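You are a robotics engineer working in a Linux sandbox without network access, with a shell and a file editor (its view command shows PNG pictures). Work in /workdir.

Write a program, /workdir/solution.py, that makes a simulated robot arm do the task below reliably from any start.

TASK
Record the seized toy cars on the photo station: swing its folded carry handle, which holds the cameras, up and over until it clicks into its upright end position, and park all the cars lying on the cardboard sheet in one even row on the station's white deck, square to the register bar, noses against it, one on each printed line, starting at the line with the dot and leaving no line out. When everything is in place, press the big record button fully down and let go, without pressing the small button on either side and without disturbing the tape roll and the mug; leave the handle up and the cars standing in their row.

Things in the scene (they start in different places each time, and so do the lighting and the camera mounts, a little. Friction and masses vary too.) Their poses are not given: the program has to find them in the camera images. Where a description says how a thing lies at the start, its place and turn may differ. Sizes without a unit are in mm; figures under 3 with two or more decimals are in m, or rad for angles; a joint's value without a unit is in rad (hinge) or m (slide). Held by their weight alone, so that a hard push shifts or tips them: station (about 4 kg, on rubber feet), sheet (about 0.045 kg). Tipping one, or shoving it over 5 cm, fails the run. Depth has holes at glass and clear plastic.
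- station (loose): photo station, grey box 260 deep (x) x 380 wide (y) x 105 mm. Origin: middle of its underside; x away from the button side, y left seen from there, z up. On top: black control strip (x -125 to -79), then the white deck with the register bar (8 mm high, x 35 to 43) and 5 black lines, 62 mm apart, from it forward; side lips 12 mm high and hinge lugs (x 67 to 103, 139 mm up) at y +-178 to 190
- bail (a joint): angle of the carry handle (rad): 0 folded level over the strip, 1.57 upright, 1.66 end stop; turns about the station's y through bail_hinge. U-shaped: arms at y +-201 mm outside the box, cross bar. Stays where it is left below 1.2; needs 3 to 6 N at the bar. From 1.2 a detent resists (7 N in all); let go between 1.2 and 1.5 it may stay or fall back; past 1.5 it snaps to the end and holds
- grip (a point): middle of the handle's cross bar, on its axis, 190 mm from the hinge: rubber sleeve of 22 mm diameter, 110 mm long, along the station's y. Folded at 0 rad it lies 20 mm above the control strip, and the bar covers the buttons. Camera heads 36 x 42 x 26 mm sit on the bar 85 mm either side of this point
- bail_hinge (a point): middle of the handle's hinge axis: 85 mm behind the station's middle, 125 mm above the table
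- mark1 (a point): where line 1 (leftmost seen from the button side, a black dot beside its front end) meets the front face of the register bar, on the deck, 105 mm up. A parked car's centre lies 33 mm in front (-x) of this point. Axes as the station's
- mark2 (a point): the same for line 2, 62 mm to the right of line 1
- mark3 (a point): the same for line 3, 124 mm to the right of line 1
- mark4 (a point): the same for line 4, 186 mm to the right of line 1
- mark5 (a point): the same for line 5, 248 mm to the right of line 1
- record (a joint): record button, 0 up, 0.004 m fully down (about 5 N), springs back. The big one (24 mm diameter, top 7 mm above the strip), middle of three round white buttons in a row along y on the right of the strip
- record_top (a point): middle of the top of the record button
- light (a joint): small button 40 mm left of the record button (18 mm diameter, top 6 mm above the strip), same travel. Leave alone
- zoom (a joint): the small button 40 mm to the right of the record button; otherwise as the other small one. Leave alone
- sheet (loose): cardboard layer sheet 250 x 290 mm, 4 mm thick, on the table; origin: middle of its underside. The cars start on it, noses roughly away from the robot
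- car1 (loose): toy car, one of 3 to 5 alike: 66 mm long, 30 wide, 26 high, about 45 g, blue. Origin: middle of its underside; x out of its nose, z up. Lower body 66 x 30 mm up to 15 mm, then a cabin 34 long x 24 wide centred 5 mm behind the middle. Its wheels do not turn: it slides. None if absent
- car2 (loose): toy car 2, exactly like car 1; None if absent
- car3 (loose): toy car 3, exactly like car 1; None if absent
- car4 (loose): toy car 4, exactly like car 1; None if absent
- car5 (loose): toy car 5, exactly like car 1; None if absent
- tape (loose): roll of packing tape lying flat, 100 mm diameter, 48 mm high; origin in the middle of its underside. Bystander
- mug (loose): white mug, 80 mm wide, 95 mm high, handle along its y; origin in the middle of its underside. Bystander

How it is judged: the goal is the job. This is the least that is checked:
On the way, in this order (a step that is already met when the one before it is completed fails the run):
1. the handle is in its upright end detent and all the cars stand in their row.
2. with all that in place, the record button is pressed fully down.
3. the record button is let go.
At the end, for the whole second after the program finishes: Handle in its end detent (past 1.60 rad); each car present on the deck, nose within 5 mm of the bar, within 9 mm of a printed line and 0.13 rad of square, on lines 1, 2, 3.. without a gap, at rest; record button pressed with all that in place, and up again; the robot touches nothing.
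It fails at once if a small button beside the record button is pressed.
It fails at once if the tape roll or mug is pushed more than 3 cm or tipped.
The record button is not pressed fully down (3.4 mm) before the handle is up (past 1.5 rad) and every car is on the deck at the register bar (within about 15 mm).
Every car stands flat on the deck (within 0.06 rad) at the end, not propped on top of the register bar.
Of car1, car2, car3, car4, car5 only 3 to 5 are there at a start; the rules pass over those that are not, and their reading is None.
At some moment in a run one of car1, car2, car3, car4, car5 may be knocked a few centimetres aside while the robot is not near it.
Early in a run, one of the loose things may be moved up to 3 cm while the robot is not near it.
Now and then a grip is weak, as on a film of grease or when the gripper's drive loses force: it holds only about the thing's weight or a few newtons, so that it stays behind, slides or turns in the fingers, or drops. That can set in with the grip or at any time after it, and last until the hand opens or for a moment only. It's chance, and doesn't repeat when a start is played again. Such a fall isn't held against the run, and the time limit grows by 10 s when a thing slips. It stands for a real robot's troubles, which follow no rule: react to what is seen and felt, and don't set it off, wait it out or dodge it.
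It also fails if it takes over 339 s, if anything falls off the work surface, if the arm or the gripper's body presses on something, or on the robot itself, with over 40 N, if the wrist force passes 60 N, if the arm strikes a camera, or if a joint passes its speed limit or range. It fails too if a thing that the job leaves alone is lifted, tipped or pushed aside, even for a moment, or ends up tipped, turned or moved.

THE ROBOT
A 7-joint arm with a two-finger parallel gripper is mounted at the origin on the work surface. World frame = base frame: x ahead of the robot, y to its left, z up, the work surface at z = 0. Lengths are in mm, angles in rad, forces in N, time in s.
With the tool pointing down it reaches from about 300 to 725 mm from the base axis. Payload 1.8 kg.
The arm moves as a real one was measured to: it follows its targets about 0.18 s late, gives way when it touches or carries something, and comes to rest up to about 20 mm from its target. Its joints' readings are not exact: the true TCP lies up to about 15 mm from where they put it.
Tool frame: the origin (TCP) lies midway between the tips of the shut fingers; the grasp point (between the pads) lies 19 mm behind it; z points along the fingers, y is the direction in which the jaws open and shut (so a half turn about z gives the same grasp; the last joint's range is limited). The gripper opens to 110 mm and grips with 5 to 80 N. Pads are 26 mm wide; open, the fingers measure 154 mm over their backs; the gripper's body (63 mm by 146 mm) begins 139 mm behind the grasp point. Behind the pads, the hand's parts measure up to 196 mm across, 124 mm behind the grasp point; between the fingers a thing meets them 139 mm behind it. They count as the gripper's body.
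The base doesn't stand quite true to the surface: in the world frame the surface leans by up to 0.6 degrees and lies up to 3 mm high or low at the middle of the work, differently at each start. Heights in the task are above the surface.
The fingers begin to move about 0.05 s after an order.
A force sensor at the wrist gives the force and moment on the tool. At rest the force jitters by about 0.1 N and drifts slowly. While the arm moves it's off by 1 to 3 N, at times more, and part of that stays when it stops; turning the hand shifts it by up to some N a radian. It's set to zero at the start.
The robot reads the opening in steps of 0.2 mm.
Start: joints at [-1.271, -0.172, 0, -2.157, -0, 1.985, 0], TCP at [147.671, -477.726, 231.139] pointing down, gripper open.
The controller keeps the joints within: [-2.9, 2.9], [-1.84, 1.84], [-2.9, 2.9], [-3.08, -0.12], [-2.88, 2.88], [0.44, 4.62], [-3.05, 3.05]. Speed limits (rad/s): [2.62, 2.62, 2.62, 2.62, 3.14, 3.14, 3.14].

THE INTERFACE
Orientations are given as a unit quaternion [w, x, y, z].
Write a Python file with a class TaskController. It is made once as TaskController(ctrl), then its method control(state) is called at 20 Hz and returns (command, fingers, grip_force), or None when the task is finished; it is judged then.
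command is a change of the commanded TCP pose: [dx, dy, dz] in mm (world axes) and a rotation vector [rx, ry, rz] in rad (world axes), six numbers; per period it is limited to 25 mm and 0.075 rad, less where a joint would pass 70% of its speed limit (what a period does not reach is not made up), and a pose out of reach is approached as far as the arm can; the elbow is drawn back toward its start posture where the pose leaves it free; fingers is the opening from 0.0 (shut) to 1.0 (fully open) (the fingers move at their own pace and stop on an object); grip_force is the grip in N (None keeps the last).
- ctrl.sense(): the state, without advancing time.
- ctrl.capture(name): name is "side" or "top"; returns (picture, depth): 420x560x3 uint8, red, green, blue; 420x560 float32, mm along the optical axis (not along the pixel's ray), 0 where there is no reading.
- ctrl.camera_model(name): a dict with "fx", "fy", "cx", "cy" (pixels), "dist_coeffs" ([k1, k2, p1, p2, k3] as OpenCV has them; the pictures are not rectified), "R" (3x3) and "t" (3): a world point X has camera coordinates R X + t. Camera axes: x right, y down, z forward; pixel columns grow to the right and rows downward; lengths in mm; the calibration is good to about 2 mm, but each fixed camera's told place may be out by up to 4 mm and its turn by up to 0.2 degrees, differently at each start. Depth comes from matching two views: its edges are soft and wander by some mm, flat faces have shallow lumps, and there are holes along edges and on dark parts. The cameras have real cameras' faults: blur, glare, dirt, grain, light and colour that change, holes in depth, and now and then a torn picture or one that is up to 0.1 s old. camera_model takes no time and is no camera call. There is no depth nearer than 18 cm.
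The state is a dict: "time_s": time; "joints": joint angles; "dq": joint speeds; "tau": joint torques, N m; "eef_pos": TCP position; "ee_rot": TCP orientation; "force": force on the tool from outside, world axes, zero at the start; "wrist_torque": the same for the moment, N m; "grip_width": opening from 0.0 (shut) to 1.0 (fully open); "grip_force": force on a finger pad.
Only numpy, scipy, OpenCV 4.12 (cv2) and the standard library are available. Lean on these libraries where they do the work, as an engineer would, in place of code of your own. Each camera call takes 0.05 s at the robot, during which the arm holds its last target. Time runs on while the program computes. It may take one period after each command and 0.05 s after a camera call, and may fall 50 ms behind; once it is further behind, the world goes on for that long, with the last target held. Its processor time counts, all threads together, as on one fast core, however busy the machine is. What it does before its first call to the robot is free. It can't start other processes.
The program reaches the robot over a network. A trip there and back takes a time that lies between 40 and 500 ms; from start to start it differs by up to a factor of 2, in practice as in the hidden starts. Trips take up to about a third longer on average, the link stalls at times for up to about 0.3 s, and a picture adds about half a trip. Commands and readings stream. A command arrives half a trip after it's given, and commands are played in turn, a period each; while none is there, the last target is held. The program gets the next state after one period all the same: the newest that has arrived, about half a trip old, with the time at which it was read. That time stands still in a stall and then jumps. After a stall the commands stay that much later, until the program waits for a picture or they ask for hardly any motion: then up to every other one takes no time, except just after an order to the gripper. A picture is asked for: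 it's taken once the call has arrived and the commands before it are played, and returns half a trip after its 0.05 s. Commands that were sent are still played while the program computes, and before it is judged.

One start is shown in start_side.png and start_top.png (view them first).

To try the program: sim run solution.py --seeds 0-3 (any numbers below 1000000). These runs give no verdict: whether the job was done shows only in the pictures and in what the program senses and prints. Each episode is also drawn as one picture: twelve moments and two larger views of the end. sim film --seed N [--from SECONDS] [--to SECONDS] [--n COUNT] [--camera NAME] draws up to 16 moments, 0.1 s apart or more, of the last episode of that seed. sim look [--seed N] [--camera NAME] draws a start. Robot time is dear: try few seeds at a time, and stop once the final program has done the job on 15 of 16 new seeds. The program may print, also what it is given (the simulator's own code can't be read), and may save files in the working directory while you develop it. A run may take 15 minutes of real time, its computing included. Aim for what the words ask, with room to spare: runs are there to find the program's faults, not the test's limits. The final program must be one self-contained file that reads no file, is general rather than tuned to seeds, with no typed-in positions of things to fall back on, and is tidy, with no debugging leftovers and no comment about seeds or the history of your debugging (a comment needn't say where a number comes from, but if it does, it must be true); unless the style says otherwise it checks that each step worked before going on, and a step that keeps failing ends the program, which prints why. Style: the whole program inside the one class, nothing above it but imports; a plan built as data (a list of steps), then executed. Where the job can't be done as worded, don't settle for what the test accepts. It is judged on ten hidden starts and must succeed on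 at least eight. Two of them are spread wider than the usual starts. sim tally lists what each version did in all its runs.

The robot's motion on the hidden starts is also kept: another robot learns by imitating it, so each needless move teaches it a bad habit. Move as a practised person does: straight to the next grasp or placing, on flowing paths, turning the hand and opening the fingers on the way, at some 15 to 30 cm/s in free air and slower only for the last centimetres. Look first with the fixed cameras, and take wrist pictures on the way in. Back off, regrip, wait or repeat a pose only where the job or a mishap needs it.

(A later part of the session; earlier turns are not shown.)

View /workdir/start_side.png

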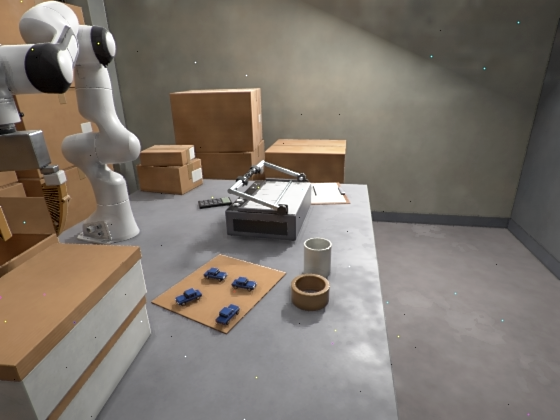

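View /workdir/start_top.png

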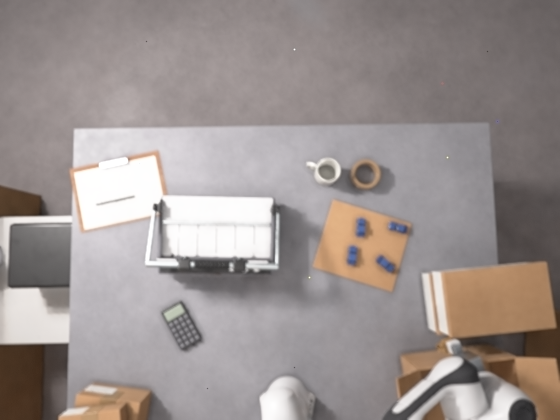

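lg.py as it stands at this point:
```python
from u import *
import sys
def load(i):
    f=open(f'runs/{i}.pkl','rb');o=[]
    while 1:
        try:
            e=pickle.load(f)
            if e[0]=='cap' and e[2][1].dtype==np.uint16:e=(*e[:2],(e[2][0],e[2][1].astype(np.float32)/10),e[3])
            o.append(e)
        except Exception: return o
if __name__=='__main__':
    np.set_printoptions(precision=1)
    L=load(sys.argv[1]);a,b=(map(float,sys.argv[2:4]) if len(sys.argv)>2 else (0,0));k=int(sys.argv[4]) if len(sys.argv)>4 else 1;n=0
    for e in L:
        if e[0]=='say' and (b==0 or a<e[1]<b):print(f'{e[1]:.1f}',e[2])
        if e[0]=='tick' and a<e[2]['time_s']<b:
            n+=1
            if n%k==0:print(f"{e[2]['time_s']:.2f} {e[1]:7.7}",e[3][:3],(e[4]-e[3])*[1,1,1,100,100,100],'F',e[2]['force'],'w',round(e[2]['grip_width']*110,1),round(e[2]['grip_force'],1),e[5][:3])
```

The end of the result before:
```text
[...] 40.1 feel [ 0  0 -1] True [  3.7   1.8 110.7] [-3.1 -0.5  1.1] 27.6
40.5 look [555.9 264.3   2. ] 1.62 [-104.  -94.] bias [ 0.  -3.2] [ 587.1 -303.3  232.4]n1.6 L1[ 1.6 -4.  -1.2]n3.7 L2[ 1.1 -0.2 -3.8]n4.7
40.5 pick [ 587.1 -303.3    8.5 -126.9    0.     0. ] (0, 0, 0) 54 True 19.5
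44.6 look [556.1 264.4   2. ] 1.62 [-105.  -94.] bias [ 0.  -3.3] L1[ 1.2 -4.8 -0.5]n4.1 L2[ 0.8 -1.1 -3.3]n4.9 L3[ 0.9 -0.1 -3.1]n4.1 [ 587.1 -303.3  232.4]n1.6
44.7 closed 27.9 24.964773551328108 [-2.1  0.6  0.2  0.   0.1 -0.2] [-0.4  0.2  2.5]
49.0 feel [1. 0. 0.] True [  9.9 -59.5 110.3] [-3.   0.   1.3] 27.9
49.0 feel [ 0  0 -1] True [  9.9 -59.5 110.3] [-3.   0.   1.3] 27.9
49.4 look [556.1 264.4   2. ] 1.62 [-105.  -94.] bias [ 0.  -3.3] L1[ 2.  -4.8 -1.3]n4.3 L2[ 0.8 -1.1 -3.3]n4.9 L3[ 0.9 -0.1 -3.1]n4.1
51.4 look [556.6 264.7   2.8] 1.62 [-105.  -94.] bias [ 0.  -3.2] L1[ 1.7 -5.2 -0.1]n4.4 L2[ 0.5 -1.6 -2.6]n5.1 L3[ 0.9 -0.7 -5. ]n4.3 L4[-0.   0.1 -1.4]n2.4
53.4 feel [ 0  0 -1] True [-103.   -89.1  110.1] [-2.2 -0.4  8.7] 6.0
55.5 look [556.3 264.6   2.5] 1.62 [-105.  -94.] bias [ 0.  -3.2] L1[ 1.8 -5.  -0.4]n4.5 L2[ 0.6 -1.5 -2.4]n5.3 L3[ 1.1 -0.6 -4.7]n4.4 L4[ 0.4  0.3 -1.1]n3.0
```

View /workdir/pics/film_16_0.png

```bash
cd /workdir; python3 lg.py 26519 60.5 63.5; python3 lg.py 41325 52.2 54.2;  python3 lg.py 35107 23.8 30 2; python3 lg.py 35107 19 21
```

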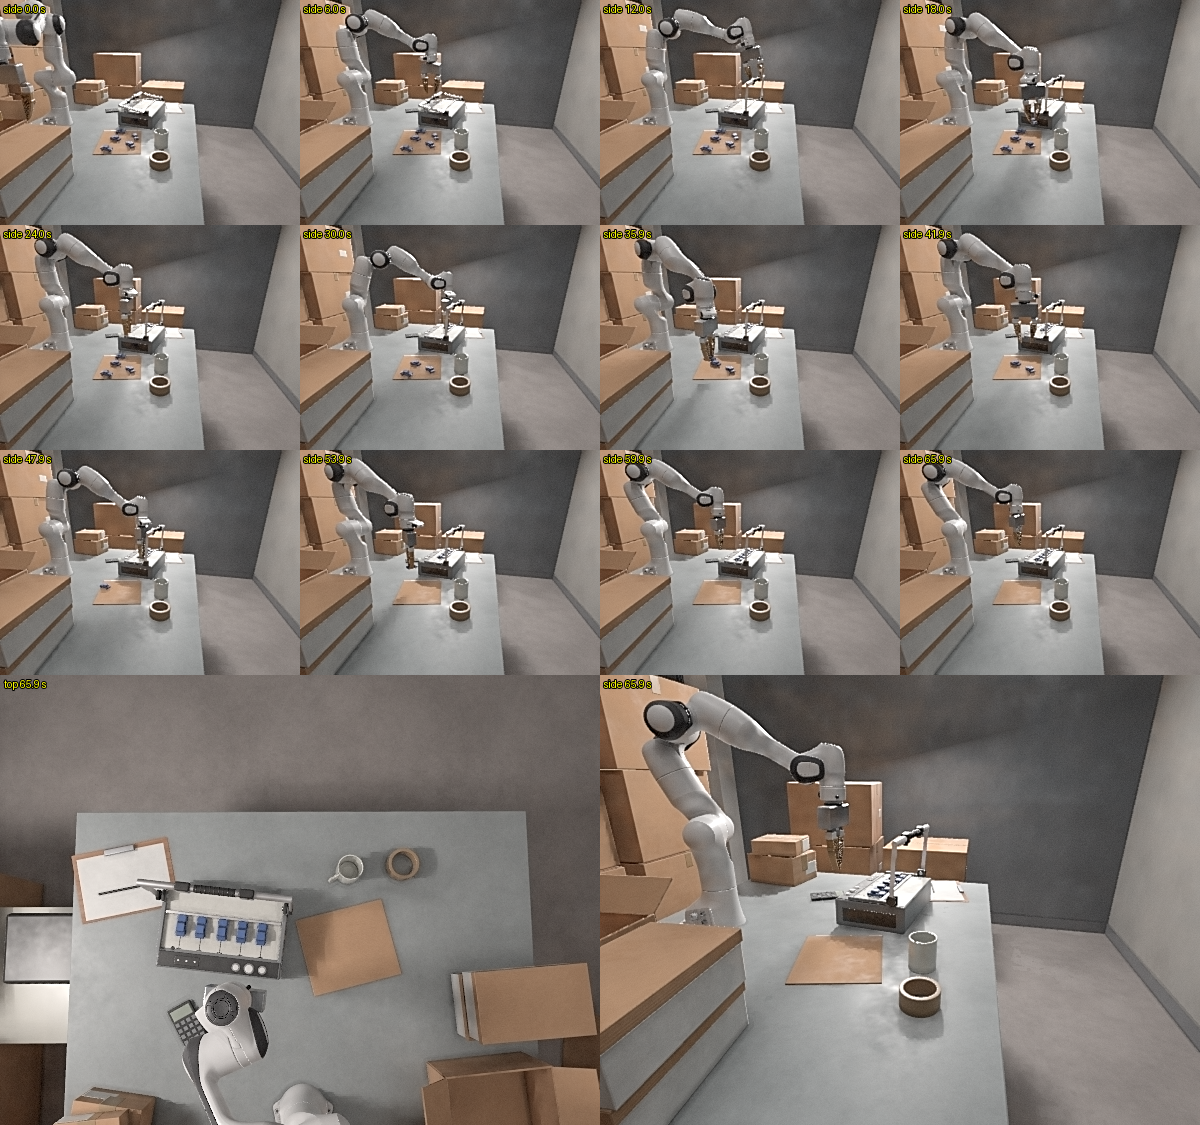

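```text
60.52 move    [432.7 165.5 135.1] [-36.5   2.8  25.7  -0.4   0.   -0.1] F [-0.4 -0.3  0.6] w 6.0 0.0 [ 1.6  3.1 -0.8]
60.57 move    [435.  165.3 131.2] [-34.1   3.1  27.2  -0.5   0.   -0.2] F [-0.1 -0.8  0.1] w 6.0 0.0 [ 1.7  3.2 -0.8]
60.62 move    [436.4 165.1 127.7] [-30.    2.9  27.8  -0.5  -0.   -0.2] F [-0.1 -0.5  0. ] w 6.0 0.0 [ 1.7  3.2 -0.7]
60.67 move    [437.1 165.  124.6] [-24.9   2.5  27.3  -0.6  -0.1  -0.2] F [ 0.6 -0.2  0.3] w 6.0 0.0 [ 1.7  3.2 -0.7]
60.72 move    [437.5 165.  122.1] [-19.3   2.1  25.7  -0.6  -0.2  -0.2] F [ 0.7 -0.5  0.1] w 6.0 0.0 [ 1.7  3.2 -0.7]
60.77 move    [437.6 165.  120.1] [-13.9   1.7  23.   -0.6  -0.4  -0.2] F [ 0.5 -1.2  0.8] w 6.0 0.0 [ 1.8  3.2 -0.6]
60.82 move    [437.6 165.  118.7] [-9.2  1.4 19.4 -0.6 -0.6 -0.2] F [ 1.3 -0.9  0.3] w 6.0 0.0 [ 1.8  3.2 -0.6]
60.87 move    [437.6 165.  117.8] [-5.5  1.3 15.3 -0.6 -0.8 -0.2] F [ 2.3 -0.3 -0. ] w 6.0 0.0 [ 1.9  3.1 -0.6]
60.92 move    [437.6 165.  117.3] [-2.7  1.3 11.  -0.6 -0.9 -0.1] F [ 1.8 -0.5  0.4] w 6.0 0.0 [ 1.9  3.1 -0.5]
60.97 move    [437.6 165.  117.1] [-0.9  1.2  6.8 -0.6 -1.  -0.1] F [ 1.6 -0.4 -0.1] w 6.0 0.0 [ 1.9  3.1 -0.5]
61.02 move    [437.6 165.  117. ] [ 0.3  1.2  3.3 -0.6 -1.1 -0. ] F [ 0.8 -1.2 -0.7] w 6.0 0.0 [ 1.9  3.  -0.5]
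61.07 move    [437.6 165.  117. ] [ 1.   1.3  0.7 -0.6 -1.1 -0. ] F [ 0.4 -0.9 -0.8] w 6.0 0.0 [ 1.9  3.  -0.5]
61.12 feel    [437.6 165.  116.5] [ 1.4  1.4 -0.7 -0.6 -1.1 -0. ] F [ 0.8 -0.6 -0.5] w 6.0 0.0 [ 1.9  3.  -0.5]
61.17 feel    [437.6 165.  115.6] [ 1.6  1.4 -0.8 -0.6 -1.  -0. ] F [ 0.3 -0.5 -0.3] w 6.0 0.0 [ 1.9  3.  -0.5]
61.22 feel    [437.6 165.  114.2] [ 1.5  1.3  0.1 -0.6 -0.9 -0.1] F [ 0.2 -0.8  0.1] w 6.0 0.0 [ 1.9  3.  -0.5]
61.27 feel    [437.6 165.  112.8] [ 1.5  1.3  1.2 -0.6 -0.9 -0.1] F [ 0.3 -0.8  0.6] w 6.0 0.2 [ 1.9  3.  -0.5]
61.32 feel    [437.6 165.  111.4] [ 1.6  1.4  2.6 -0.5 -0.9 -0.1] F [ 0.5 -0.8  0.8] w 6.0 0.3 [ 1.9  3.  -0.5]
61.37 feel    [437.6 165.  110. ] [ 1.6  1.4  4.  -0.5 -0.8 -0.1] F [ 0.5 -0.9  0.7] w 6.0 0.3 [ 1.9  3.  -0.5]
61.42 feel    [437.6 165.  108.6] [ 1.4  1.4  5.3 -0.5 -0.9 -0. ] F [ 0.5 -0.7  1.3] w 6.0 0.4 [ 1.9  3.  -0.5]
61.47 feel    [437.6 165.  107.2] [ 1.4  1.3  6.5 -0.4 -0.8 -0. ] F [ 0.6 -0.9  1.7] w 6.0 0.7 [ 1.9  3.  -0.5]
61.52 feel    [437.6 165.  105.8] [ 1.5  1.4  7.5 -0.4 -0.7 -0.1] F [ 0.5 -0.9  2.1] w 6.0 0.8 [ 1.9  3.  -0.5]
61.57 feel    [437.6 165.  104.4] [ 1.5  1.4  8.5 -0.4 -0.6 -0.1] F [ 0.2 -0.9  1.9] w 6.0 1.0 [ 1.9  3.  -0.5]
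61.62 feel    [437.6 165.  103. ] [ 1.6  1.4  9.4 -0.4 -0.5 -0.1] F [-0.  -0.8  2.2] w 6.0 1.1 [ 1.9  3.  -0.5]
61.67 feel    [437.6 165.  101.6] [ 1.5  1.4 10.2 -0.4 -0.4 -0.2] F [ 0.2 -1.1  2.8] w 6.0 1.3 [ 1.9  3.  -0.5]
61.71 feel    [437.6 165.  100.2] [ 1.6  1.4 11.2 -0.3 -0.4 -0.2] F [ 0.2 -1.2  3. ] w 6.0 1.5 [ 1.9  3.  -0.5]
61.71 feel    [437.6 165.   98.8] [ 1.6  1.4 12.6 -0.3 -0.4 -0.2] F [ 0.2 -1.2  3. ] w 6.0 1.5 [ 1.9  3.  -0.5]
61.82 feel    [437.6 165.   97.4] [ 1.6  1.4 12.8 -0.3 -0.1 -0.3] F [-0.1 -1.1  4.1] w 6.0 1.9 [ 1.9  3.  -0.5]
61.87 feel    [437.6 165.   96. ] [ 1.6  1.5 13.7 -0.3 -0.  -0.3] F [-0.1 -1.1  4.5] w 6.0 2.1 [ 1.9  3.  -0.5]
61.92 feel    [437.6 165.   94.6] [ 1.6  1.5 14.6 -0.3  0.1 -0.4] F [-0.2 -1.2  4.9] w 6.0 2.3 [ 1.9  3.  -0.5]
61.97 feel    [437.6 165.   93.2] [ 1.6  1.5 15.4 -0.3  0.1 -0.4] F [-0.3 -1.   6.1] w 6.0 3.1 [ 1.9  3.  -0.5]
62.02 feel    [437.6 165.   91.8] [ 1.7  1.5 16.6 -0.3  0.2 -0.4] F [-1.  -1.5  7.5] w 6.0 3.7 [ 1.9  3.  -0.5]
62.07 feel    [437.6 165.   90.4] [ 1.8  1.5 17.8 -0.2  0.3 -0.4] F [-1.1 -1.4  7.9] w 6.0 3.9 [ 1.9  3.  -0.5]
62.1 feel [ 0  0 -1] True [-103.4  -93.2  108.1] [-1.1 -1.6  8.8] 6.0
62.12 hold    [437.6 165.   90.4] [ 1.8  1.6 17.7 -0.2  0.3 -0.4] F [-1.1 -1.6  8.8] w 6.0 4.2 [ 1.9  3.  -0.5]
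62.17 hold    [437.6 165.   90.4] [ 1.9  1.6 17.6 -0.2  0.3 -0.5] F [-1.4 -1.8  9.6] w 6.0 4.7 [ 1.9  3.  -0.5]
62.22 hold    [437.6 165.   90.4] [ 1.9  1.6 17.4 -0.2  0.4 -0.5] F [-1.9 -1.8 10.6] w 6.0 5.2 [ 1.9  3.  -0.5]
62.27 hold    [437.6 165.   90.4] [ 2.   1.6 17.2 -0.2  0.4 -0.5] F [-2.3 -1.8 11.6] w 6.0 5.7 [ 1.9  3.  -0.5]
62.32 move    [437.6 165.   90.4] [ 2.   1.6 17.  -0.2  0.5 -0.5] F [-2.5 -2.  12.4] w 6.0 6.1 [ 1.8  2.9 -0.7]
62.37 move    [437.6 165.   90.4] [ 2.   1.6 16.8 -0.2  0.5 -0.5] F [-2.7 -2.2 13.5] w 6.0 6.6 [ 1.7  2.8 -0.8]
62.42 move    [437.6 165.   90.6] [ 2.2  1.7 16.5 -0.2  0.6 -0.6] F [-3.7 -2.2 13.4] w 6.0 6.7 [ 1.6  2.8 -1. ]
62.47 move    [437.6 165.   91.2] [ 2.2  1.7 16.  -0.2  0.6 -0.6] F [-3.5 -2.3 13.7] w 6.0 6.7 [ 1.5  2.7 -1.2]
62.52 move    [437.6 165.   92.2] [ 2.2  1.7 14.9 -0.2  0.6 -0.6] F [-3.2 -2.3 13.7] w 6.0 6.8 [ 1.5  2.6 -1.3]
62.57 move    [437.6 165.   94. ] [ 2.1  1.7 13.1 -0.2  0.6 -0.6] F [-3.5 -2.3 13.7] w 6.0 6.8 [ 1.4  2.6 -1.5]
62.62 move    [437.6 165.   96.6] [ 2.1  1.7 10.5 -0.2  0.6 -0.6] F [-3.4 -2.3 13.9] w 6.0 6.8 [ 1.3  2.5 -1.6]
62.67 move    [437.6 165.  100. ] [ 2.1  1.7  7.1 -0.2  0.6 -0.6] F [-3.5 -2.4 13.8] w 6.0 6.8 [ 1.2  2.4 -1.8]
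62.72 move    [437.5 165.  104.2] [ 2.2  1.7  2.9 -0.2  0.6 -0.6] F [-3.3 -2.3 13.6] w 6.0 6.8 [ 1.1  2.4 -2. ]
62.77 move    [437.3 165.  109.2] [ 2.4  1.6 -2.1 -0.2  0.6 -0.6] F [-3.3 -2.3 13.9] w 6.0 6.8 [ 1.   2.3 -2.1]
62.82 move    [436.8 165.  114.6] [ 2.9  1.6 -7.5 -0.1  0.6 -0.6] F [-3.3 -2.3 13.5] w 6.0 6.7 [ 0.9  2.2 -2.3]
62.87 move    [435.8 165.2 120.4] [  3.9   1.5 -13.   -0.1   0.6  -0.6] F [-2.9 -2.2 11.9] w 6.0 6.0 [ 0.9  2.2 -2.4]
62.92 move    [434.  165.4 126.3] [  5.6   1.2 -18.3  -0.1   0.6  -0.6] F [-2.4 -1.7  9. ] w 6.0 4.3 [ 0.8  2.1 -2.6]
62.97 move    [431.3 165.7 132.2] [  8.1   0.8 -23.5  -0.1   0.6  -0.6] F [-1.3 -1.1  5.5] w 6.0 2.6 [ 0.7  2.  -2.6]
63.02 move    [427.7 166.1 138.2] [ 11.6   0.3 -28.6  -0.1   0.6  -0.5] F [-0.8 -1.3  4.2] w 6.0 2.2 [ 0.6  2.  -2.6]
63.07 move    [423.1 166.7 144. ] [ 16.1  -0.2 -33.3  -0.1   0.5  -0.5] F [-0.4 -0.9  3.4] w 6.0 1.7 [ 0.5  1.9 -2.6]
63.12 move    [417.7 167.3 149.9] [ 21.3  -0.9 -37.4  -0.1   0.4  -0.4] F [ 0.7 -1.2  1.9] w 6.0 1.1 [ 0.4  1.9 -2.6]
63.17 move    [411.7 168.1 155.7] [ 26.9  -1.7 -40.7  -0.1   0.2  -0.3] F [ 1.  -0.4  0.5] w 6.0 0.0 [ 0.4  1.8 -2.6]
63.22 move    [405.5 168.8 161.4] [ 31.8  -2.5 -43.7   0.   -0.1  -0.2] F [ 1.5 -0.5 -1.1] w 6.0 0.0 [ 0.3  1.8 -2.6]
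63.27 move    [399.4 169.5 166.7] [ 35.8  -3.2 -45.8   0.2  -0.5   0. ] F [ 1.3 -0.8 -0.7] w 6.0 0.0 [ 0.4  1.7 -2.6]
63.32 move    [393.8 170.2 171.5] [ 38.5  -3.7 -46.7   0.2  -0.8   0.2] F [ 1.1 -0.9 -1.2] w 6.0 0.0 [ 0.4  1.7 -2.6]
63.37 move    [389.  170.8 175.6] [ 39.8  -3.9 -46.    0.3  -1.1   0.4] F [ 1.3 -1.2 -0.7] w 6.0 0.0 [ 0.4  1.7 -2.6]
63.42 move    [385.1 171.3 178.9] [ 39.7  -3.6 -43.9   0.3  -1.2   0.5] F [ 1.2 -0.9 -0.3] w 6.0 0.0 [ 0.4  1.7 -2.6]
63.47 move    [382.1 171.6 181.5] [ 37.8  -3.1 -40.4   0.4  -1.2   0.6] F [0.5 0.6 0.1] w 6.0 0.0 [ 0.6  1.6 -2.5]
52.23 move    [453.6 171.  125. ] [-17.3  -0.9  22.   -0.6   0.    0.3] F [ 0.3 -0.3  1. ] w 6.0 0.0 [ 0.7  2.1 -1.5]
52.27 move    [454.  171.1 122.4] [-12.3  -0.4  19.8  -0.5   0.2   0.3] F [0.7 0.4 1. ] w 6.0 0.0 [ 0.7  2.1 -1.5]
52.33 move    [454.1 171.1 120.4] [-7.8 -0.  16.8 -0.5  0.4  0.2] F [0.4 0.8 1. ] w 6.0 0.0 [ 0.8  2.1 -1.5]
52.38 move    [454.1 171.1 118.9] [-4.3  0.3 13.2 -0.4  0.6  0.2] F [-0.4 -0.  -0.5] w 6.0 0.0 [ 0.8  2.1 -1.4]
52.42 move    [454.1 171.1 117.9] [-2.1  0.4 10.1 -0.4  0.8  0.2] F [-0.3  0.7 -0.6] w 6.0 0.0 [ 0.8  2.  -1.4]
52.48 move    [454.1 171.1 117.4] [-0.   0.7  5.6 -0.4  0.9  0.2] F [ 0.1  0.1 -0.3] w 6.0 0.0 [ 0.8  2.  -1.4]
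52.52 move    [454.1 171.1 117.1] [ 0.9  0.9  2.4 -0.3  0.9  0.2] F [ 0.1  1.2 -0.3] w 6.0 0.0 [ 0.8  2.  -1.4]
52.58 move    [454.1 171.1 117. ] [ 1.5  1.2  0.  -0.3  1.   0.2] F [ 0.2  0.9 -0.5] w 6.0 0.0 [ 0.7  1.9 -1.4]
52.62 move    [454.1 171.1 117. ] [ 1.9  1.6 -1.5 -0.2  0.9  0.2] F [ 0.5  0.7 -0.2] w 6.0 0.0 [ 0.6  1.9 -1.3]
52.67 feel    [454.1 171.1 116.5] [ 2.   1.7 -1.9 -0.2  0.8  0.2] F [-0.3 -0.1  1. ] w 6.0 0.7 [ 0.6  1.9 -1.3]
52.73 feel    [454.1 171.1 115.6] [ 2.   1.7 -1.2 -0.1  0.7  0.2] F [-0.6 -0.2  1.5] w 6.0 0.8 [ 0.6  1.9 -1.3]
52.77 feel    [454.1 171.1 114.2] [ 2.   1.7  0.2 -0.1  0.7  0.2] F [-0.7 -0.4  1.8] w 6.0 0.8 [ 0.6  1.9 -1.3]
52.83 feel    [454.1 171.1 112.8] [ 2.   1.7  1.6 -0.1  0.7  0.1] F [-0.6 -0.3  2. ] w 6.0 0.8 [ 0.6  1.9 -1.3]
52.88 feel    [454.1 171.1 111.4] [ 2.   1.7  3.  -0.   0.7  0.1] F [-0.4 -0.3  1.9] w 6.0 0.8 [ 0.6  1.9 -1.3]
52.92 feel    [454.1 171.1 110. ] [ 1.9  1.7  4.3 -0.   0.7  0.1] F [-0.2  0.1  2.3] w 6.0 0.9 [ 0.6  1.9 -1.3]
52.98 feel    [454.1 171.1 108.6] [1.9 1.7 5.4 0.  0.7 0.1] F [-0.2  0.2  2.4] w 6.0 1.0 [ 0.6  1.9 -1.3]
53.02 feel    [454.1 171.1 107.2] [1.9 1.7 6.3 0.  0.6 0.2] F [-0.3  0.2  2.5] w 6.0 1.2 [ 0.6  1.9 -1.3]
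53.08 feel    [454.1 171.1 105.8] [1.9 1.7 7.2 0.  0.5 0.2] F [-0.5  0.1  3. ] w 6.0 1.4 [ 0.6  1.9 -1.3]
53.12 feel    [454.1 171.1 104.4] [1.9 1.7 8.1 0.  0.4 0.2] F [-0.7 -0.2  3.4] w 6.0 1.6 [ 0.6  1.9 -1.3]
53.17 feel    [454.1 171.1 103. ] [1.9 1.7 9.  0.1 0.3 0.2] F [-1.1 -0.1  4. ] w 6.0 1.8 [ 0.6  1.9 -1.3]
53.23 feel    [454.1 171.1 101.6] [1.9 1.7 9.9 0.1 0.2 0.3] F [-0.5 -0.   3.9] w 6.0 2.0 [ 0.6  1.9 -1.3]
53.27 feel    [454.1 171.1 100.2] [ 1.9  1.7 10.8  0.1  0.1  0.3] F [-0.7 -0.1  4.6] w 6.0 2.2 [ 0.6  1.9 -1.3]
53.33 feel    [454.1 171.1  98.8] [ 1.9  1.7 11.8  0.1 -0.   0.3] F [-0.8  0.2  5.2] w 6.0 2.4 [ 0.6  1.9 -1.3]
53.37 feel    [454.1 171.1  97.4] [ 1.9  1.7 12.8  0.1 -0.1  0.4] F [-1.7 -0.3  7.6] w 6.0 3.8 [ 0.6  1.9 -1.3]
53.4 feel [ 0  0 -1] True [-103.   -89.1  110.1] [-2.2 -0.4  8.7] 6.0
53.42 hold    [454.1 171.1  97.4] [ 2.   1.8 12.7  0.1 -0.1  0.4] F [-2.2 -0.4  8.7] w 6.0 4.3 [ 0.6  1.9 -1.3]
53.48 hold    [454.1 171.1  97.4] [ 2.   1.8 12.7  0.1 -0.1  0.4] F [-2.2 -0.5  8.9] w 6.0 4.4 [ 0.6  1.9 -1.3]
53.52 hold    [454.1 171.1  97.4] [ 2.   1.8 12.6  0.1 -0.2  0.4] F [-2.4 -0.6  9.7] w 6.0 4.8 [ 0.6  1.9 -1.3]
53.57 hold    [454.1 171.1  97.4] [ 2.   1.8 12.5  0.1 -0.2  0.4] F [-2.7 -0.8 10.9] w 6.0 5.4 [ 0.6  1.9 -1.3]
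53.62 move    [454.1 171.1  97.4] [ 2.1  1.8 12.4  0.2 -0.2  0.4] F [-3.6 -1.  11.9] w 6.0 6.0 [ 0.5  1.8 -1.5]
53.67 move    [454.1 171.1  97.4] [ 2.2  1.8 12.4  0.2 -0.3  0.4] F [-3.9 -1.  11.8] w 6.0 5.7 [ 0.5  1.7 -1.7]
53.73 move    [454.1 171.1  97.6] [ 2.1  1.8 12.2  0.2 -0.3  0.4] F [-3.8 -1.1 12.1] w 6.0 5.9 [ 0.4  1.7 -1.8]
53.77 move    [454.1 171.1  98.2] [ 2.1  1.8 11.6  0.2 -0.3  0.4] F [-3.6 -1.  12. ] w 6.0 5.9 [ 0.3  1.6 -2. ]
53.83 move    [454.1 171.1  99.2] [ 2.1  1.8 10.6  0.2 -0.3  0.4] F [-3.6 -1.1 12.2] w 6.0 5.9 [ 0.2  1.5 -2.1]
53.88 move    [454.1 171.1 101. ] [ 2.1  1.8  8.8  0.2 -0.3  0.4] F [-3.7 -1.1 12. ] w 6.0 5.9 [ 0.1  1.4 -2.3]
53.92 move    [454.1 171.1 103.6] [ 2.1  1.8  6.2  0.2 -0.3  0.4] F [-3.7 -1.  11.9] w 6.0 5.9 [ 0.   1.4 -2.5]
53.98 move    [454.1 171.1 107. ] [ 2.2  1.8  2.8  0.2 -0.3  0.4] F [-3.7 -1.  12. ] w 6.0 5.9 [-0.1  1.3 -2.6]
54.02 move    [453.9 171.1 111.2] [ 2.4  1.9 -1.4  0.2 -0.3  0.4] F [-3.8 -1.  11.4] w 6.0 5.8 [-0.1  1.2 -2.8]
54.08 move    [453.3 171.  116.2] [ 3.   1.9 -6.1  0.2 -0.3  0.4] F [-3.1 -0.9  8.9] w 6.0 4.5 [-0.2  1.1 -2.9]
54.12 move    [452.1 170.9 121.6] [  4.1   2.  -11.1   0.2  -0.3   0.4] F [-2.1 -0.4  5.6] w 6.0 2.7 [-0.3  1.1 -3.1]
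54.17 move    [450.2 170.8 127.3] [  5.9   2.1 -16.4   0.2  -0.3   0.4] F [-1.5 -0.3  4.6] w 6.0 2.2 [-0.4  1.  -3.1]
23.87 move    [ 501.4 -184.5   36.1] [-4.6 18.3 37.9 11.6 -0.5 -0.6] F [ 0.5 -1.1 -0.6] w 54.0 0.0 [-1.   0.6  1.4]
23.97 move    [ 501.5 -184.7   28. ] [-2.7  8.7 29.3  4.9 -0.6 -0.6] F [-1.4 -2.2 -1.1] w 54.0 0.0 [-1.   0.6  1.4]
24.07 move    [ 501.5 -184.7   20.6] [-2.1  3.1 23.4  1.3 -0.8 -0.5] F [ 0.  -1.  -1.5] w 54.0 0.0 [-0.8  0.5  1.5]
24.17 move    [ 501.5 -184.7   14.6] [-2.4  0.6 19.6  0.2 -1.  -0.5] F [ 0.   0.1 -0.5] w 54.0 0.0 [-0.7  0.5  1.5]
24.24 move    [ 501.5 -184.7   10.7] [-2.4 -0.2 17.8 -0.1 -1.1 -0.5] F [-0.1 -0.4  0.2] w 54.0 0.0 [-0.5  0.5  1.5]
24.37 move    [ 501.5 -184.7    9. ] [-2.6 -0.5 11.7 -0.3 -1.  -0.3] F [-0.5 -0.4 -0.2] w 54.0 0.0 [-0.3  0.5  1.5]
24.47 move    [ 501.5 -184.7    8.5] [-2.8 -0.3  6.9 -0.3 -0.8 -0.3] F [-0.2 -0.5  0.2] w 54.0 0.0 [-0.1  0.5  1.5]
24.57 settle  [ 501.5 -184.7    8.5] [-2.9 -0.3  3.6 -0.2 -0.7 -0.2] F [-0.1 -0.4 -0.1] w 54.0 0.0 [0.2 0.6 1.5]
24.67 hold    [ 501.5 -184.7    8.5] [-2.7 -0.2  1.8 -0.2 -0.6 -0.2] F [-0.3 -0.5 -0.1] w 54.0 0.0 [0.3 0.6 1.5]
25.0 look [527.7 282.8 -10.5] 1.62 [-106.  -95.] bias [ 0.  -6.1] L1[-1.6 -7.3 -3. ]n4.3 [ 501.5 -184.7 -169.2]n4.0 [ 488.3 -268.4  155.2]n3.2
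24.77 hold    [ 501.5 -184.7    8.5] [-2.7  0.   1.3 -0.2 -0.5 -0.2] F [-0.4 -0.1  0.1] w 54.0 0.0 [0.3 0.6 1.5]
25.1 closed 27.6 24.99968782067299 [-2.4  0.8  0.9 -0.2 -0.3 -0.5] [-1.2  0.3  4.3]
25.12 move    [ 501.5 -184.7    8.5] [-2.4  0.8  0.9 -0.2 -0.3 -0.5] F [-1.2  0.3  4.3] w 27.6 25.0 [0.4 0.5 1.4]
25.23 move    [ 501.5 -184.7    8.8] [-2.4  0.8  0.6 -0.3 -0.3 -0.5] F [-1.4  0.3  4.2] w 27.6 25.0 [0.6 0.5 1.4]
25.32 move    [ 501.5 -184.7   10.8] [-2.4  0.8 -1.4 -0.2 -0.3 -0.5] F [-1.3  0.1  4. ] w 27.6 25.0 [0.8 0.4 1.3]
25.43 move    [ 501.4 -184.7   16.2] [-2.4  0.7 -6.8 -0.2 -0.3 -0.5] F [-1.2  0.   3.7] w 27.6 25.0 [1.  0.4 1.3]
25.52 move    [ 501.4 -183.9   26.1] [ -2.3  -0.1 -16.5  -0.7  -0.2  -0.5] F [-0.2 -0.1  0.4] w 27.6 25.0 [1.1 0.3 1.3]
25.62 move    [ 501.  -180.7   40.1] [ -1.5  -3.5 -29.7  -3.   -0.2  -0.4] F [-0.4  0.  -0.9] w 27.6 25.0 [1.3 0.3 1.3]
25.73 move    [ 500.2 -173.6   57.2] [  0.  -10.9 -42.8  -8.6  -0.   -0.1] F [-0.5 -0.4 -0.8] w 27.6 25.0 [1.4 0.2 1.3]
25.82 move    [ 498.9 -162.1   76. ] [  1.5 -21.2 -53.  -16.8   0.   -0. ] F [-1.1 -0.6 -1.3] w 27.6 25.0 [1.5 0.2 1.2]
25.93 move    [ 497.3 -147.4   95.2] [  3.3 -32.4 -58.6 -25.9  -0.1   0. ] F [ 0.6 -1.  -1.8] w 27.6 25.0 [1.5 0.2 1.2]
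26.02 move    [ 495.4 -130.2  112.7] [  5.2 -42.1 -58.5 -32.5  -0.2   0. ] F [-1.  -0.8 -0.4] w 27.6 25.0 [1.5 0.2 1.2]
26.12 move    [ 493.2 -110.6  126.2] [  7.1 -50.4 -51.8 -35.8  -0.1   0. ] F [-1.4 -0.9 -0.2] w 27.6 25.0 [1.5 0.2 1.2]
26.23 move    [490.8 -88.4 134.9] [  8.4 -58.  -39.8 -36.8  -0.    0. ] F [-1.   0.2 -0.7] w 27.6 25.0 [1.5 0.2 1.2]
26.32 move    [488.1 -64.1 139.9] [  8.5 -65.  -26.3 -36.8   0.   -0. ] F [-1.  -0.1  1.1] w 27.6 25.0 [1.5 0.2 1.2]
26.43 move    [485.3 -38.9 143.1] [  8.1 -70.3 -15.4 -36.6   0.   -0.1] F [ 0.2 -0.3  0.7] w 27.6 25.0 [1.5 0.2 1.2]
26.52 move    [482.6 -13.4 146. ] [  7.8 -73.   -9.3 -36.6   0.1  -0.1] F [ 0.3 -0.5  0.7] w 27.6 25.0 [1.5 0.2 1.2]
26.62 move    [480.5  12.  148.5] [  7.4 -74.3  -7.1 -36.5   0.1   0.1] F [0.7 0.4 0.6] w 27.6 25.0 [1.5 0.2 1.2]
26.73 move    [479.6  37.5 150.4] [  6.1 -75.   -6.3 -36.5  -0.1   0.3] F [-1.3  0.1 -1. ] w 27.6 25.0 [1.5 0.2 1.2]
26.82 move    [480.3  63.  151.5] [  3.2 -75.9  -5.2 -36.4  -0.3   0.5] F [-0.2 -0.4  0.6] w 27.6 25.0 [1.5 0.2 1.2]
26.93 move    [482.2  88.6 151.9] [ -0.5 -76.5  -3.5 -36.4  -0.5   0.5] F [-2.3 -0.2 -1.9] w 27.6 25.0 [1.5 0.2 1.2]
27.02 move    [484.8 114.2 152. ] [ -4.1 -77.   -1.9 -36.4  -0.5   0.6] F [-0.9  0.1 -2.2] w 27.6 25.0 [1.5 0.2 1.2]
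27.12 move    [487.5 139.8 152. ] [ -6.8 -77.3  -0.4 -36.4  -0.5   0.7] F [-0.3  1.  -1.6] w 27.6 25.0 [1.5 0.2 1.2]
27.23 move    [490.2 165.4 152. ] [ -7.7 -77.8   1.  -36.4  -0.6   0.8] F [ 1.2 -1.  -2.7] w 27.6 25.0 [1.5 0.2 1.2]
27.32 move    [492.9 191.  152. ] [ -7.6 -78.1   1.7 -36.5  -0.7   0.8] F [ 0.2  0.5 -0.7] w 27.6 25.0 [1.5 0.2 1.2]
27.43 move    [495.6 216.6 152. ] [ -7.2 -77.9   1.5 -36.5  -0.7   0.8] F [-2.1  0.5 -0.6] w 27.6 25.0 [1.5 0.2 1.2]
27.52 move    [498.3 242.2 152. ] [ -7.  -77.3   1.  -36.6  -0.5   0.8] F [-0.3 -0.2 -0.5] w 27.6 25.0 [1.5 0.2 1.2]
27.62 move    [501.1 267.7 151.9] [ -7.  -77.    0.7 -36.6  -0.5   0.8] F [ 0.2 -0.9 -1.6] w 27.6 25.0 [1.5 0.2 1.2]
27.73 move    [504.9 292.8 151.1] [ -7.9 -76.3   1.3 -36.6  -0.6   0.7] F [ 0.6  1.1 -0.1] w 27.6 25.0 [1.5 0.2 1.2]
27.82 move    [509.9 315.8 148.8] [-10.1 -73.6   3.5 -35.7  -0.7   0.7] F [-1.4 -0.7 -1.3] w 27.6 25.0 [1.5 0.2 1.2]
27.93 move    [515.7 333.8 144.6] [-12.9 -66.2   7.7 -32.6  -0.8   0.7] F [-0.4  0.7 -1.2] w 27.6 25.0 [1.5 0.2 1.2]
28.02 move    [520.8 345.1 138.6] [-14.4 -52.7  13.2 -26.3  -0.9   0.6] F [-0.4 -0.2 -0. ] w 27.6 25.0 [1.5 0.2 1.2]
28.12 move    [524.6 350.1 131.4] [-13.3 -35.4  18.2 -17.6  -1.    0.4] F [-1.2  0.6  0.2] w 27.6 25.0 [1.5 0.2 1.2]
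28.23 move    [527.  351.3 124.3] [-10.2 -19.1  20.7  -9.1  -0.9   0.2] F [1.4 0.4 0.9] w 27.6 25.0 [1.5 0.2 1.2]
28.32 move    [528.5 351.2 118.5] [-6.4 -8.3 19.4 -3.2 -0.7 -0.1] F [-0.1  0.3  0.8] w 27.6 25.0 [1.4 0.4 1.3]
28.43 move    [529.5 351.1 114.7] [-3.9 -3.5 14.9 -0.6 -0.3 -0.3] F [ 0.7  0.7 -0.1] w 27.6 25.0 [1.3 0.6 1.3]
28.52 move    [529.9 351.  113. ] [-1.8 -1.4  9.1 -0.1 -0.3 -0.1] F [ 0.4  0.5 -1.1] w 27.6 25.0 [1.3 0.8 1.3]
28.62 move    [530.  351.  112.5] [-0.1 -0.7  4.3 -0.1 -0.4 -0. ] F [ 0.4  0.1 -1.2] w 27.6 25.0 [1.2 0.9 1.3]
28.73 feel    [530.5 351.  112.4] [ 0.6 -0.3  1.7 -0.2 -0.5  0.1] F [ 0.5  0.1 -0.6] w 27.6 25.0 [1.2 0.9 1.3]
28.82 feel    [532.8 350.7 111.9] [-1.2 -0.1  1.3 -0.2 -0.7 -0. ] F [ 0.1  0.1 -0.5] w 27.6 25.0 [1.2 0.9 1.3]
28.93 feel    [535.6 350.4 111.4] [-3.7 -0.2  1.6 -0.2 -0.8 -0.1] F [-0.1  0.4 -0.6] w 27.6 25.0 [1.2 0.9 1.3]
29.02 feel    [538.4 350.1 110.8] [-6.2 -0.4  2.  -0.2 -0.8 -0.2] F [-0.4  0.1 -0.5] w 27.6 25.0 [1.2 0.9 1.3]
29.12 feel    [541.2 349.8 110.3] [-7.4 -1.   2.3 -0.1 -0.9 -0.3] F [-0.1 -0.2 -0.7] w 27.6 25.0 [1.2 0.9 1.3]
29.23 feel    [544.  349.5 109.7] [-7.6 -1.   2.6 -0.1 -1.  -0.2] F [-0.2 -0.6 -0. ] w 27.6 25.0 [1.2 0.9 1.3]
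29.32 feel    [546.8 349.2 109.1] [-7.5 -0.9  2.6 -0.1 -1.  -0.1] F [-0.8 -0.2  2.4] w 27.6 25.0 [1.2 0.9 1.3]
29.43 feel    [549.5 349.  108.6] [-8.4 -0.5  3.2 -0.1 -0.8 -0.1] F [-1.9 -0.4  2.3] w 27.6 25.0 [1.2 0.9 1.3]
29.5 feel [ 1.  -0.1  0. ] True [  6.6  66.6 111.8] [-2.8 -0.   1.9] 27.6
29.5 feel [ 0  0 -1] True [  6.6  66.6 111.8] [-2.8 -0.   1.9] 27.6
29.52 hold    [550.9 348.8 108.3] [-9.7 -0.5  3.5 -0.  -0.3 -0.3] F [-2.8 -0.   1.9] w 27.6 25.0 [1.2 0.9 1.3]
29.62 hold    [541.2 348.3 111.9] [ 0.1 -0.   0.   0.   0.2 -0.1] F [-3.7 -0.3  2.1] w 27.6 25.0 [1.2 0.9 1.3]
29.9 look [527.7 282.8 -10.5] 1.62 [-106.  -95.] bias [ 0.  -6.1] [ 488.2 -268.2  155.9]n3.6 L1[-1.6 -7.3 -3. ]n4.3
29.9 pick [542.1 398.5 113.6  -7.7 -17.1   0. ] (0, -0.3, 0) 40 True 7.3
29.96 move    [541.2 348.3 111.9] [ 2.7 -0.9 -0.4  0.   0.2 -0.5] F [-0.4 -0.4 -0. ] w 45.8 0.0 [0.9 1.  1.3]
19.02 move    [528.8 407.  127.1] [ -9.8 -26.7  20.7  -3.1  -0.3   0.3] F [-0.5  1.4 -1.1] w 27.6 25.0 [1.3 0.7 1.7]
19.07 move    [529.7 407.2 123.7] [ -8.2 -18.9  21.2  -2.   -0.3   0.1] F [-0.7  0.7 -0.9] w 27.6 25.0 [1.2 0.7 1.7]
19.12 move    [530.5 407.2 120.6] [ -6.7 -12.4  20.7  -1.1  -0.2   0. ] F [0.9 0.7 0.2] w 27.6 25.0 [1.1 0.8 1.7]
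19.18 move    [531.2 407.1 118. ] [-5.3 -7.4 19.3 -0.5 -0.1 -0. ] F [ 0.1  1.5 -0.3] w 27.6 25.0 [1.1 0.8 1.8]
19.23 move    [531.7 407.  116. ] [-4.5 -4.2 17.2 -0.1  0.1 -0.2] F [0.2 0.6 0. ] w 27.6 25.0 [1.  0.9 1.8]
19.27 move    [532.1 407.  114.5] [-3.6 -2.2 14.5  0.   0.2 -0.2] F [ 0.5  0.2 -0.7] w 27.6 25.0 [1.  1.  1.8]
19.32 move    [532.4 407.  113.5] [-2.8 -1.  11.6  0.   0.3 -0.1] F [ 0.1  0.6 -0.6] w 27.6 25.0 [1.  1.  1.8]
19.38 move    [532.5 407.  112.9] [-1.9 -0.4  8.8 -0.   0.3 -0.1] F [-0.1  0.6 -1.6] w 27.6 25.0 [1.  1.  1.8]
19.43 move    [532.6 406.9 112.6] [-1.1 -0.1  6.4 -0.1  0.2  0. ] F [-0.   0.2 -1.7] w 27.6 25.0 [1.  1.  1.8]
19.48 move    [532.6 406.9 112.5] [-0.2  0.2  4.5 -0.1  0.2  0.1] F [-0.   0.2 -0.8] w 27.6 25.0 [0.9 1.  1.8]
19.52 move    [532.6 406.9 112.5] [ 0.5  0.3  3.2 -0.2  0.1  0.1] F [ 0.1  0.  -0.8] w 27.6 25.0 [0.9 1.  1.8]
19.57 feel    [533.1 406.9 112.4] [ 0.7  0.3  2.4 -0.2 -0.   0.1] F [ 0.   0.1 -1.1] w 27.6 25.0 [0.9 1.  1.8]
19.62 feel    [534.  406.8 112.2] [ 0.2  0.3  2.1 -0.2 -0.2  0.1] F [-0.1 -0.1 -0.9] w 27.6 25.0 [0.9 1.  1.8]
19.68 feel    [535.4 406.6 111.9] [-0.8  0.2  2.2 -0.2 -0.3  0. ] F [-0.  -0.1 -0.5] w 27.6 25.0 [0.9 1.  1.8]
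19.73 feel    [536.8 406.5 111.7] [-2.   0.2  2.3 -0.2 -0.3 -0.1] F [-0.  -0.2 -0.3] w 27.6 25.0 [0.9 1.  1.8]
19.77 feel    [538.2 406.4 111.4] [-3.3  0.3  2.5 -0.2 -0.4 -0.1] F [ 0.1  0.1 -0.3] w 27.6 25.0 [0.9 1.  1.8]
19.82 feel    [539.6 406.2 111.1] [-4.6  0.3  2.6 -0.2 -0.4 -0.2] F [-0.2  0.3 -0.4] w 27.6 25.0 [0.9 1.  1.8]
19.88 feel    [541.  406.1 110.8] [-5.8  0.1  2.7 -0.2 -0.4 -0.2] F [-0.3  0.5 -0.4] w 27.6 25.0 [0.9 1.  1.8]
19.93 feel    [542.4 405.9 110.5] [-6.7 -0.3  2.8 -0.2 -0.4 -0.3] F [-0.7  0.3 -0.7] w 27.6 25.0 [0.9 1.  1.8]
19.98 feel    [543.8 405.8 110.3] [-7.3 -0.7  2.9 -0.2 -0.4 -0.3] F [-0.2 -0.2 -0.3] w 27.6 25.0 [0.9 1.  1.8]
20.02 feel    [545.1 405.6 110. ] [-7.6 -0.9  3.  -0.2 -0.5 -0.3] F [-0.3  0.  -0.1] w 27.6 25.0 [0.9 1.  1.8]
20.07 feel    [546.5 405.5 109.7] [-7.8 -0.9  3.1 -0.2 -0.5 -0.2] F [-0.2 -0.1 -0.2] w 27.6 25.0 [0.9 1.  1.8]
20.12 feel    [547.9 405.3 109.4] [-8.7 -0.8  3.  -0.2 -0.3 -0.2] F [-1.1 -0.  -0.7] w 27.6 25.0 [0.9 1.  1.8]
20.18 feel    [549.3 405.2 109.1] [-10.   -0.7   3.2  -0.1  -0.1  -0.2] F [-1.8  0.   0.4] w 27.6 25.0 [0.9 1.  1.8]
20.23 feel    [550.7 405.  108.9] [-11.4  -0.6   3.6  -0.1   0.1  -0.3] F [-2.2  0.3  0.2] w 27.6 25.0 [0.9 1.  1.8]
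20.3 feel [ 1.  -0.1  0. ] True [ -1.3 122.2 112.4] [-3.1 -0.2  1.6] 27.6
20.3 feel [ 0  0 -1] True [ -1.3 122.2 112.4] [-3.1 -0.2  1.6] 27.6
20.27 hold    [550.7 405.  108.9] [-11.3  -0.6   3.5  -0.1   0.3  -0.3] F [-3.1 -0.2  1.6] w 27.6 25.0 [0.9 1.  1.8]
20.32 hold    [539.4 404.4 112.5] [0. 0. 0. 0. 0. 0.] F [-3.4 -0.3  1.7] w 27.6 25.0 [0.9 1.  1.8]
20.38 hold    [539.4 404.4 112.5] [ 0.  -0.   0.1  0.   0.2 -0.1] F [-3.8 -0.2  1.2] w 27.6 25.0 [0.9 1.  1.8]
20.7 look [527.5 282.8 -10.2] 1.62 [-106.  -94.] bias [0. 0.] [ 501.5 -184.7 -169.2]n4.0 [ 488.3 -268.4  155.2]n3.2
20.7 pick [ 501.5 -184.7    8.5 -168.3    0.     0. ] (0, 0, 0) 54 True 26.8
20.43 move    [539.4 404.4 112.5] [ 0.1 -0.   0.1  0.   0.4 -0.1] F [-4.5 -0.2  2.4] w 27.6 25.0 [0.7 1.1 1.8]
20.77 move    [539.4 404.4 112.5] [ 3.1 -0.6 -0.   0.1  0.1 -0.5] F [0.1 0.3 0. ] w 46.0 0.0 [0.6 1.1 1.8]
20.82 move    [539.4 404.4 112.7] [ 2.8 -0.1 -0.3  0.2  0.1 -0.5] F [-0.3  0.4  0.2] w 46.0 0.0 [0.5 1.1 1.8]
20.87 move    [539.3 404.4 113.3] [ 2.7  0.2 -0.8  0.2  0.1 -0.5] F [-0.1 -0.2  0.1] w 46.0 0.0 [0.4 1.1 1.8]
20.92 move    [539.1 404.5 114.4] [ 2.7  0.4 -2.   0.3  0.1 -0.5] F [-0.   0.2  0.2] w 46.0 0.0 [0.3 1.1 1.8]
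20.97 move    [538.8 404.5 116.3] [ 3.   0.4 -3.8  0.3  0.1 -0.5] F [ 0.  -0.   0.1] w 46.0 0.0 [0.2 1.1 1.8]
```

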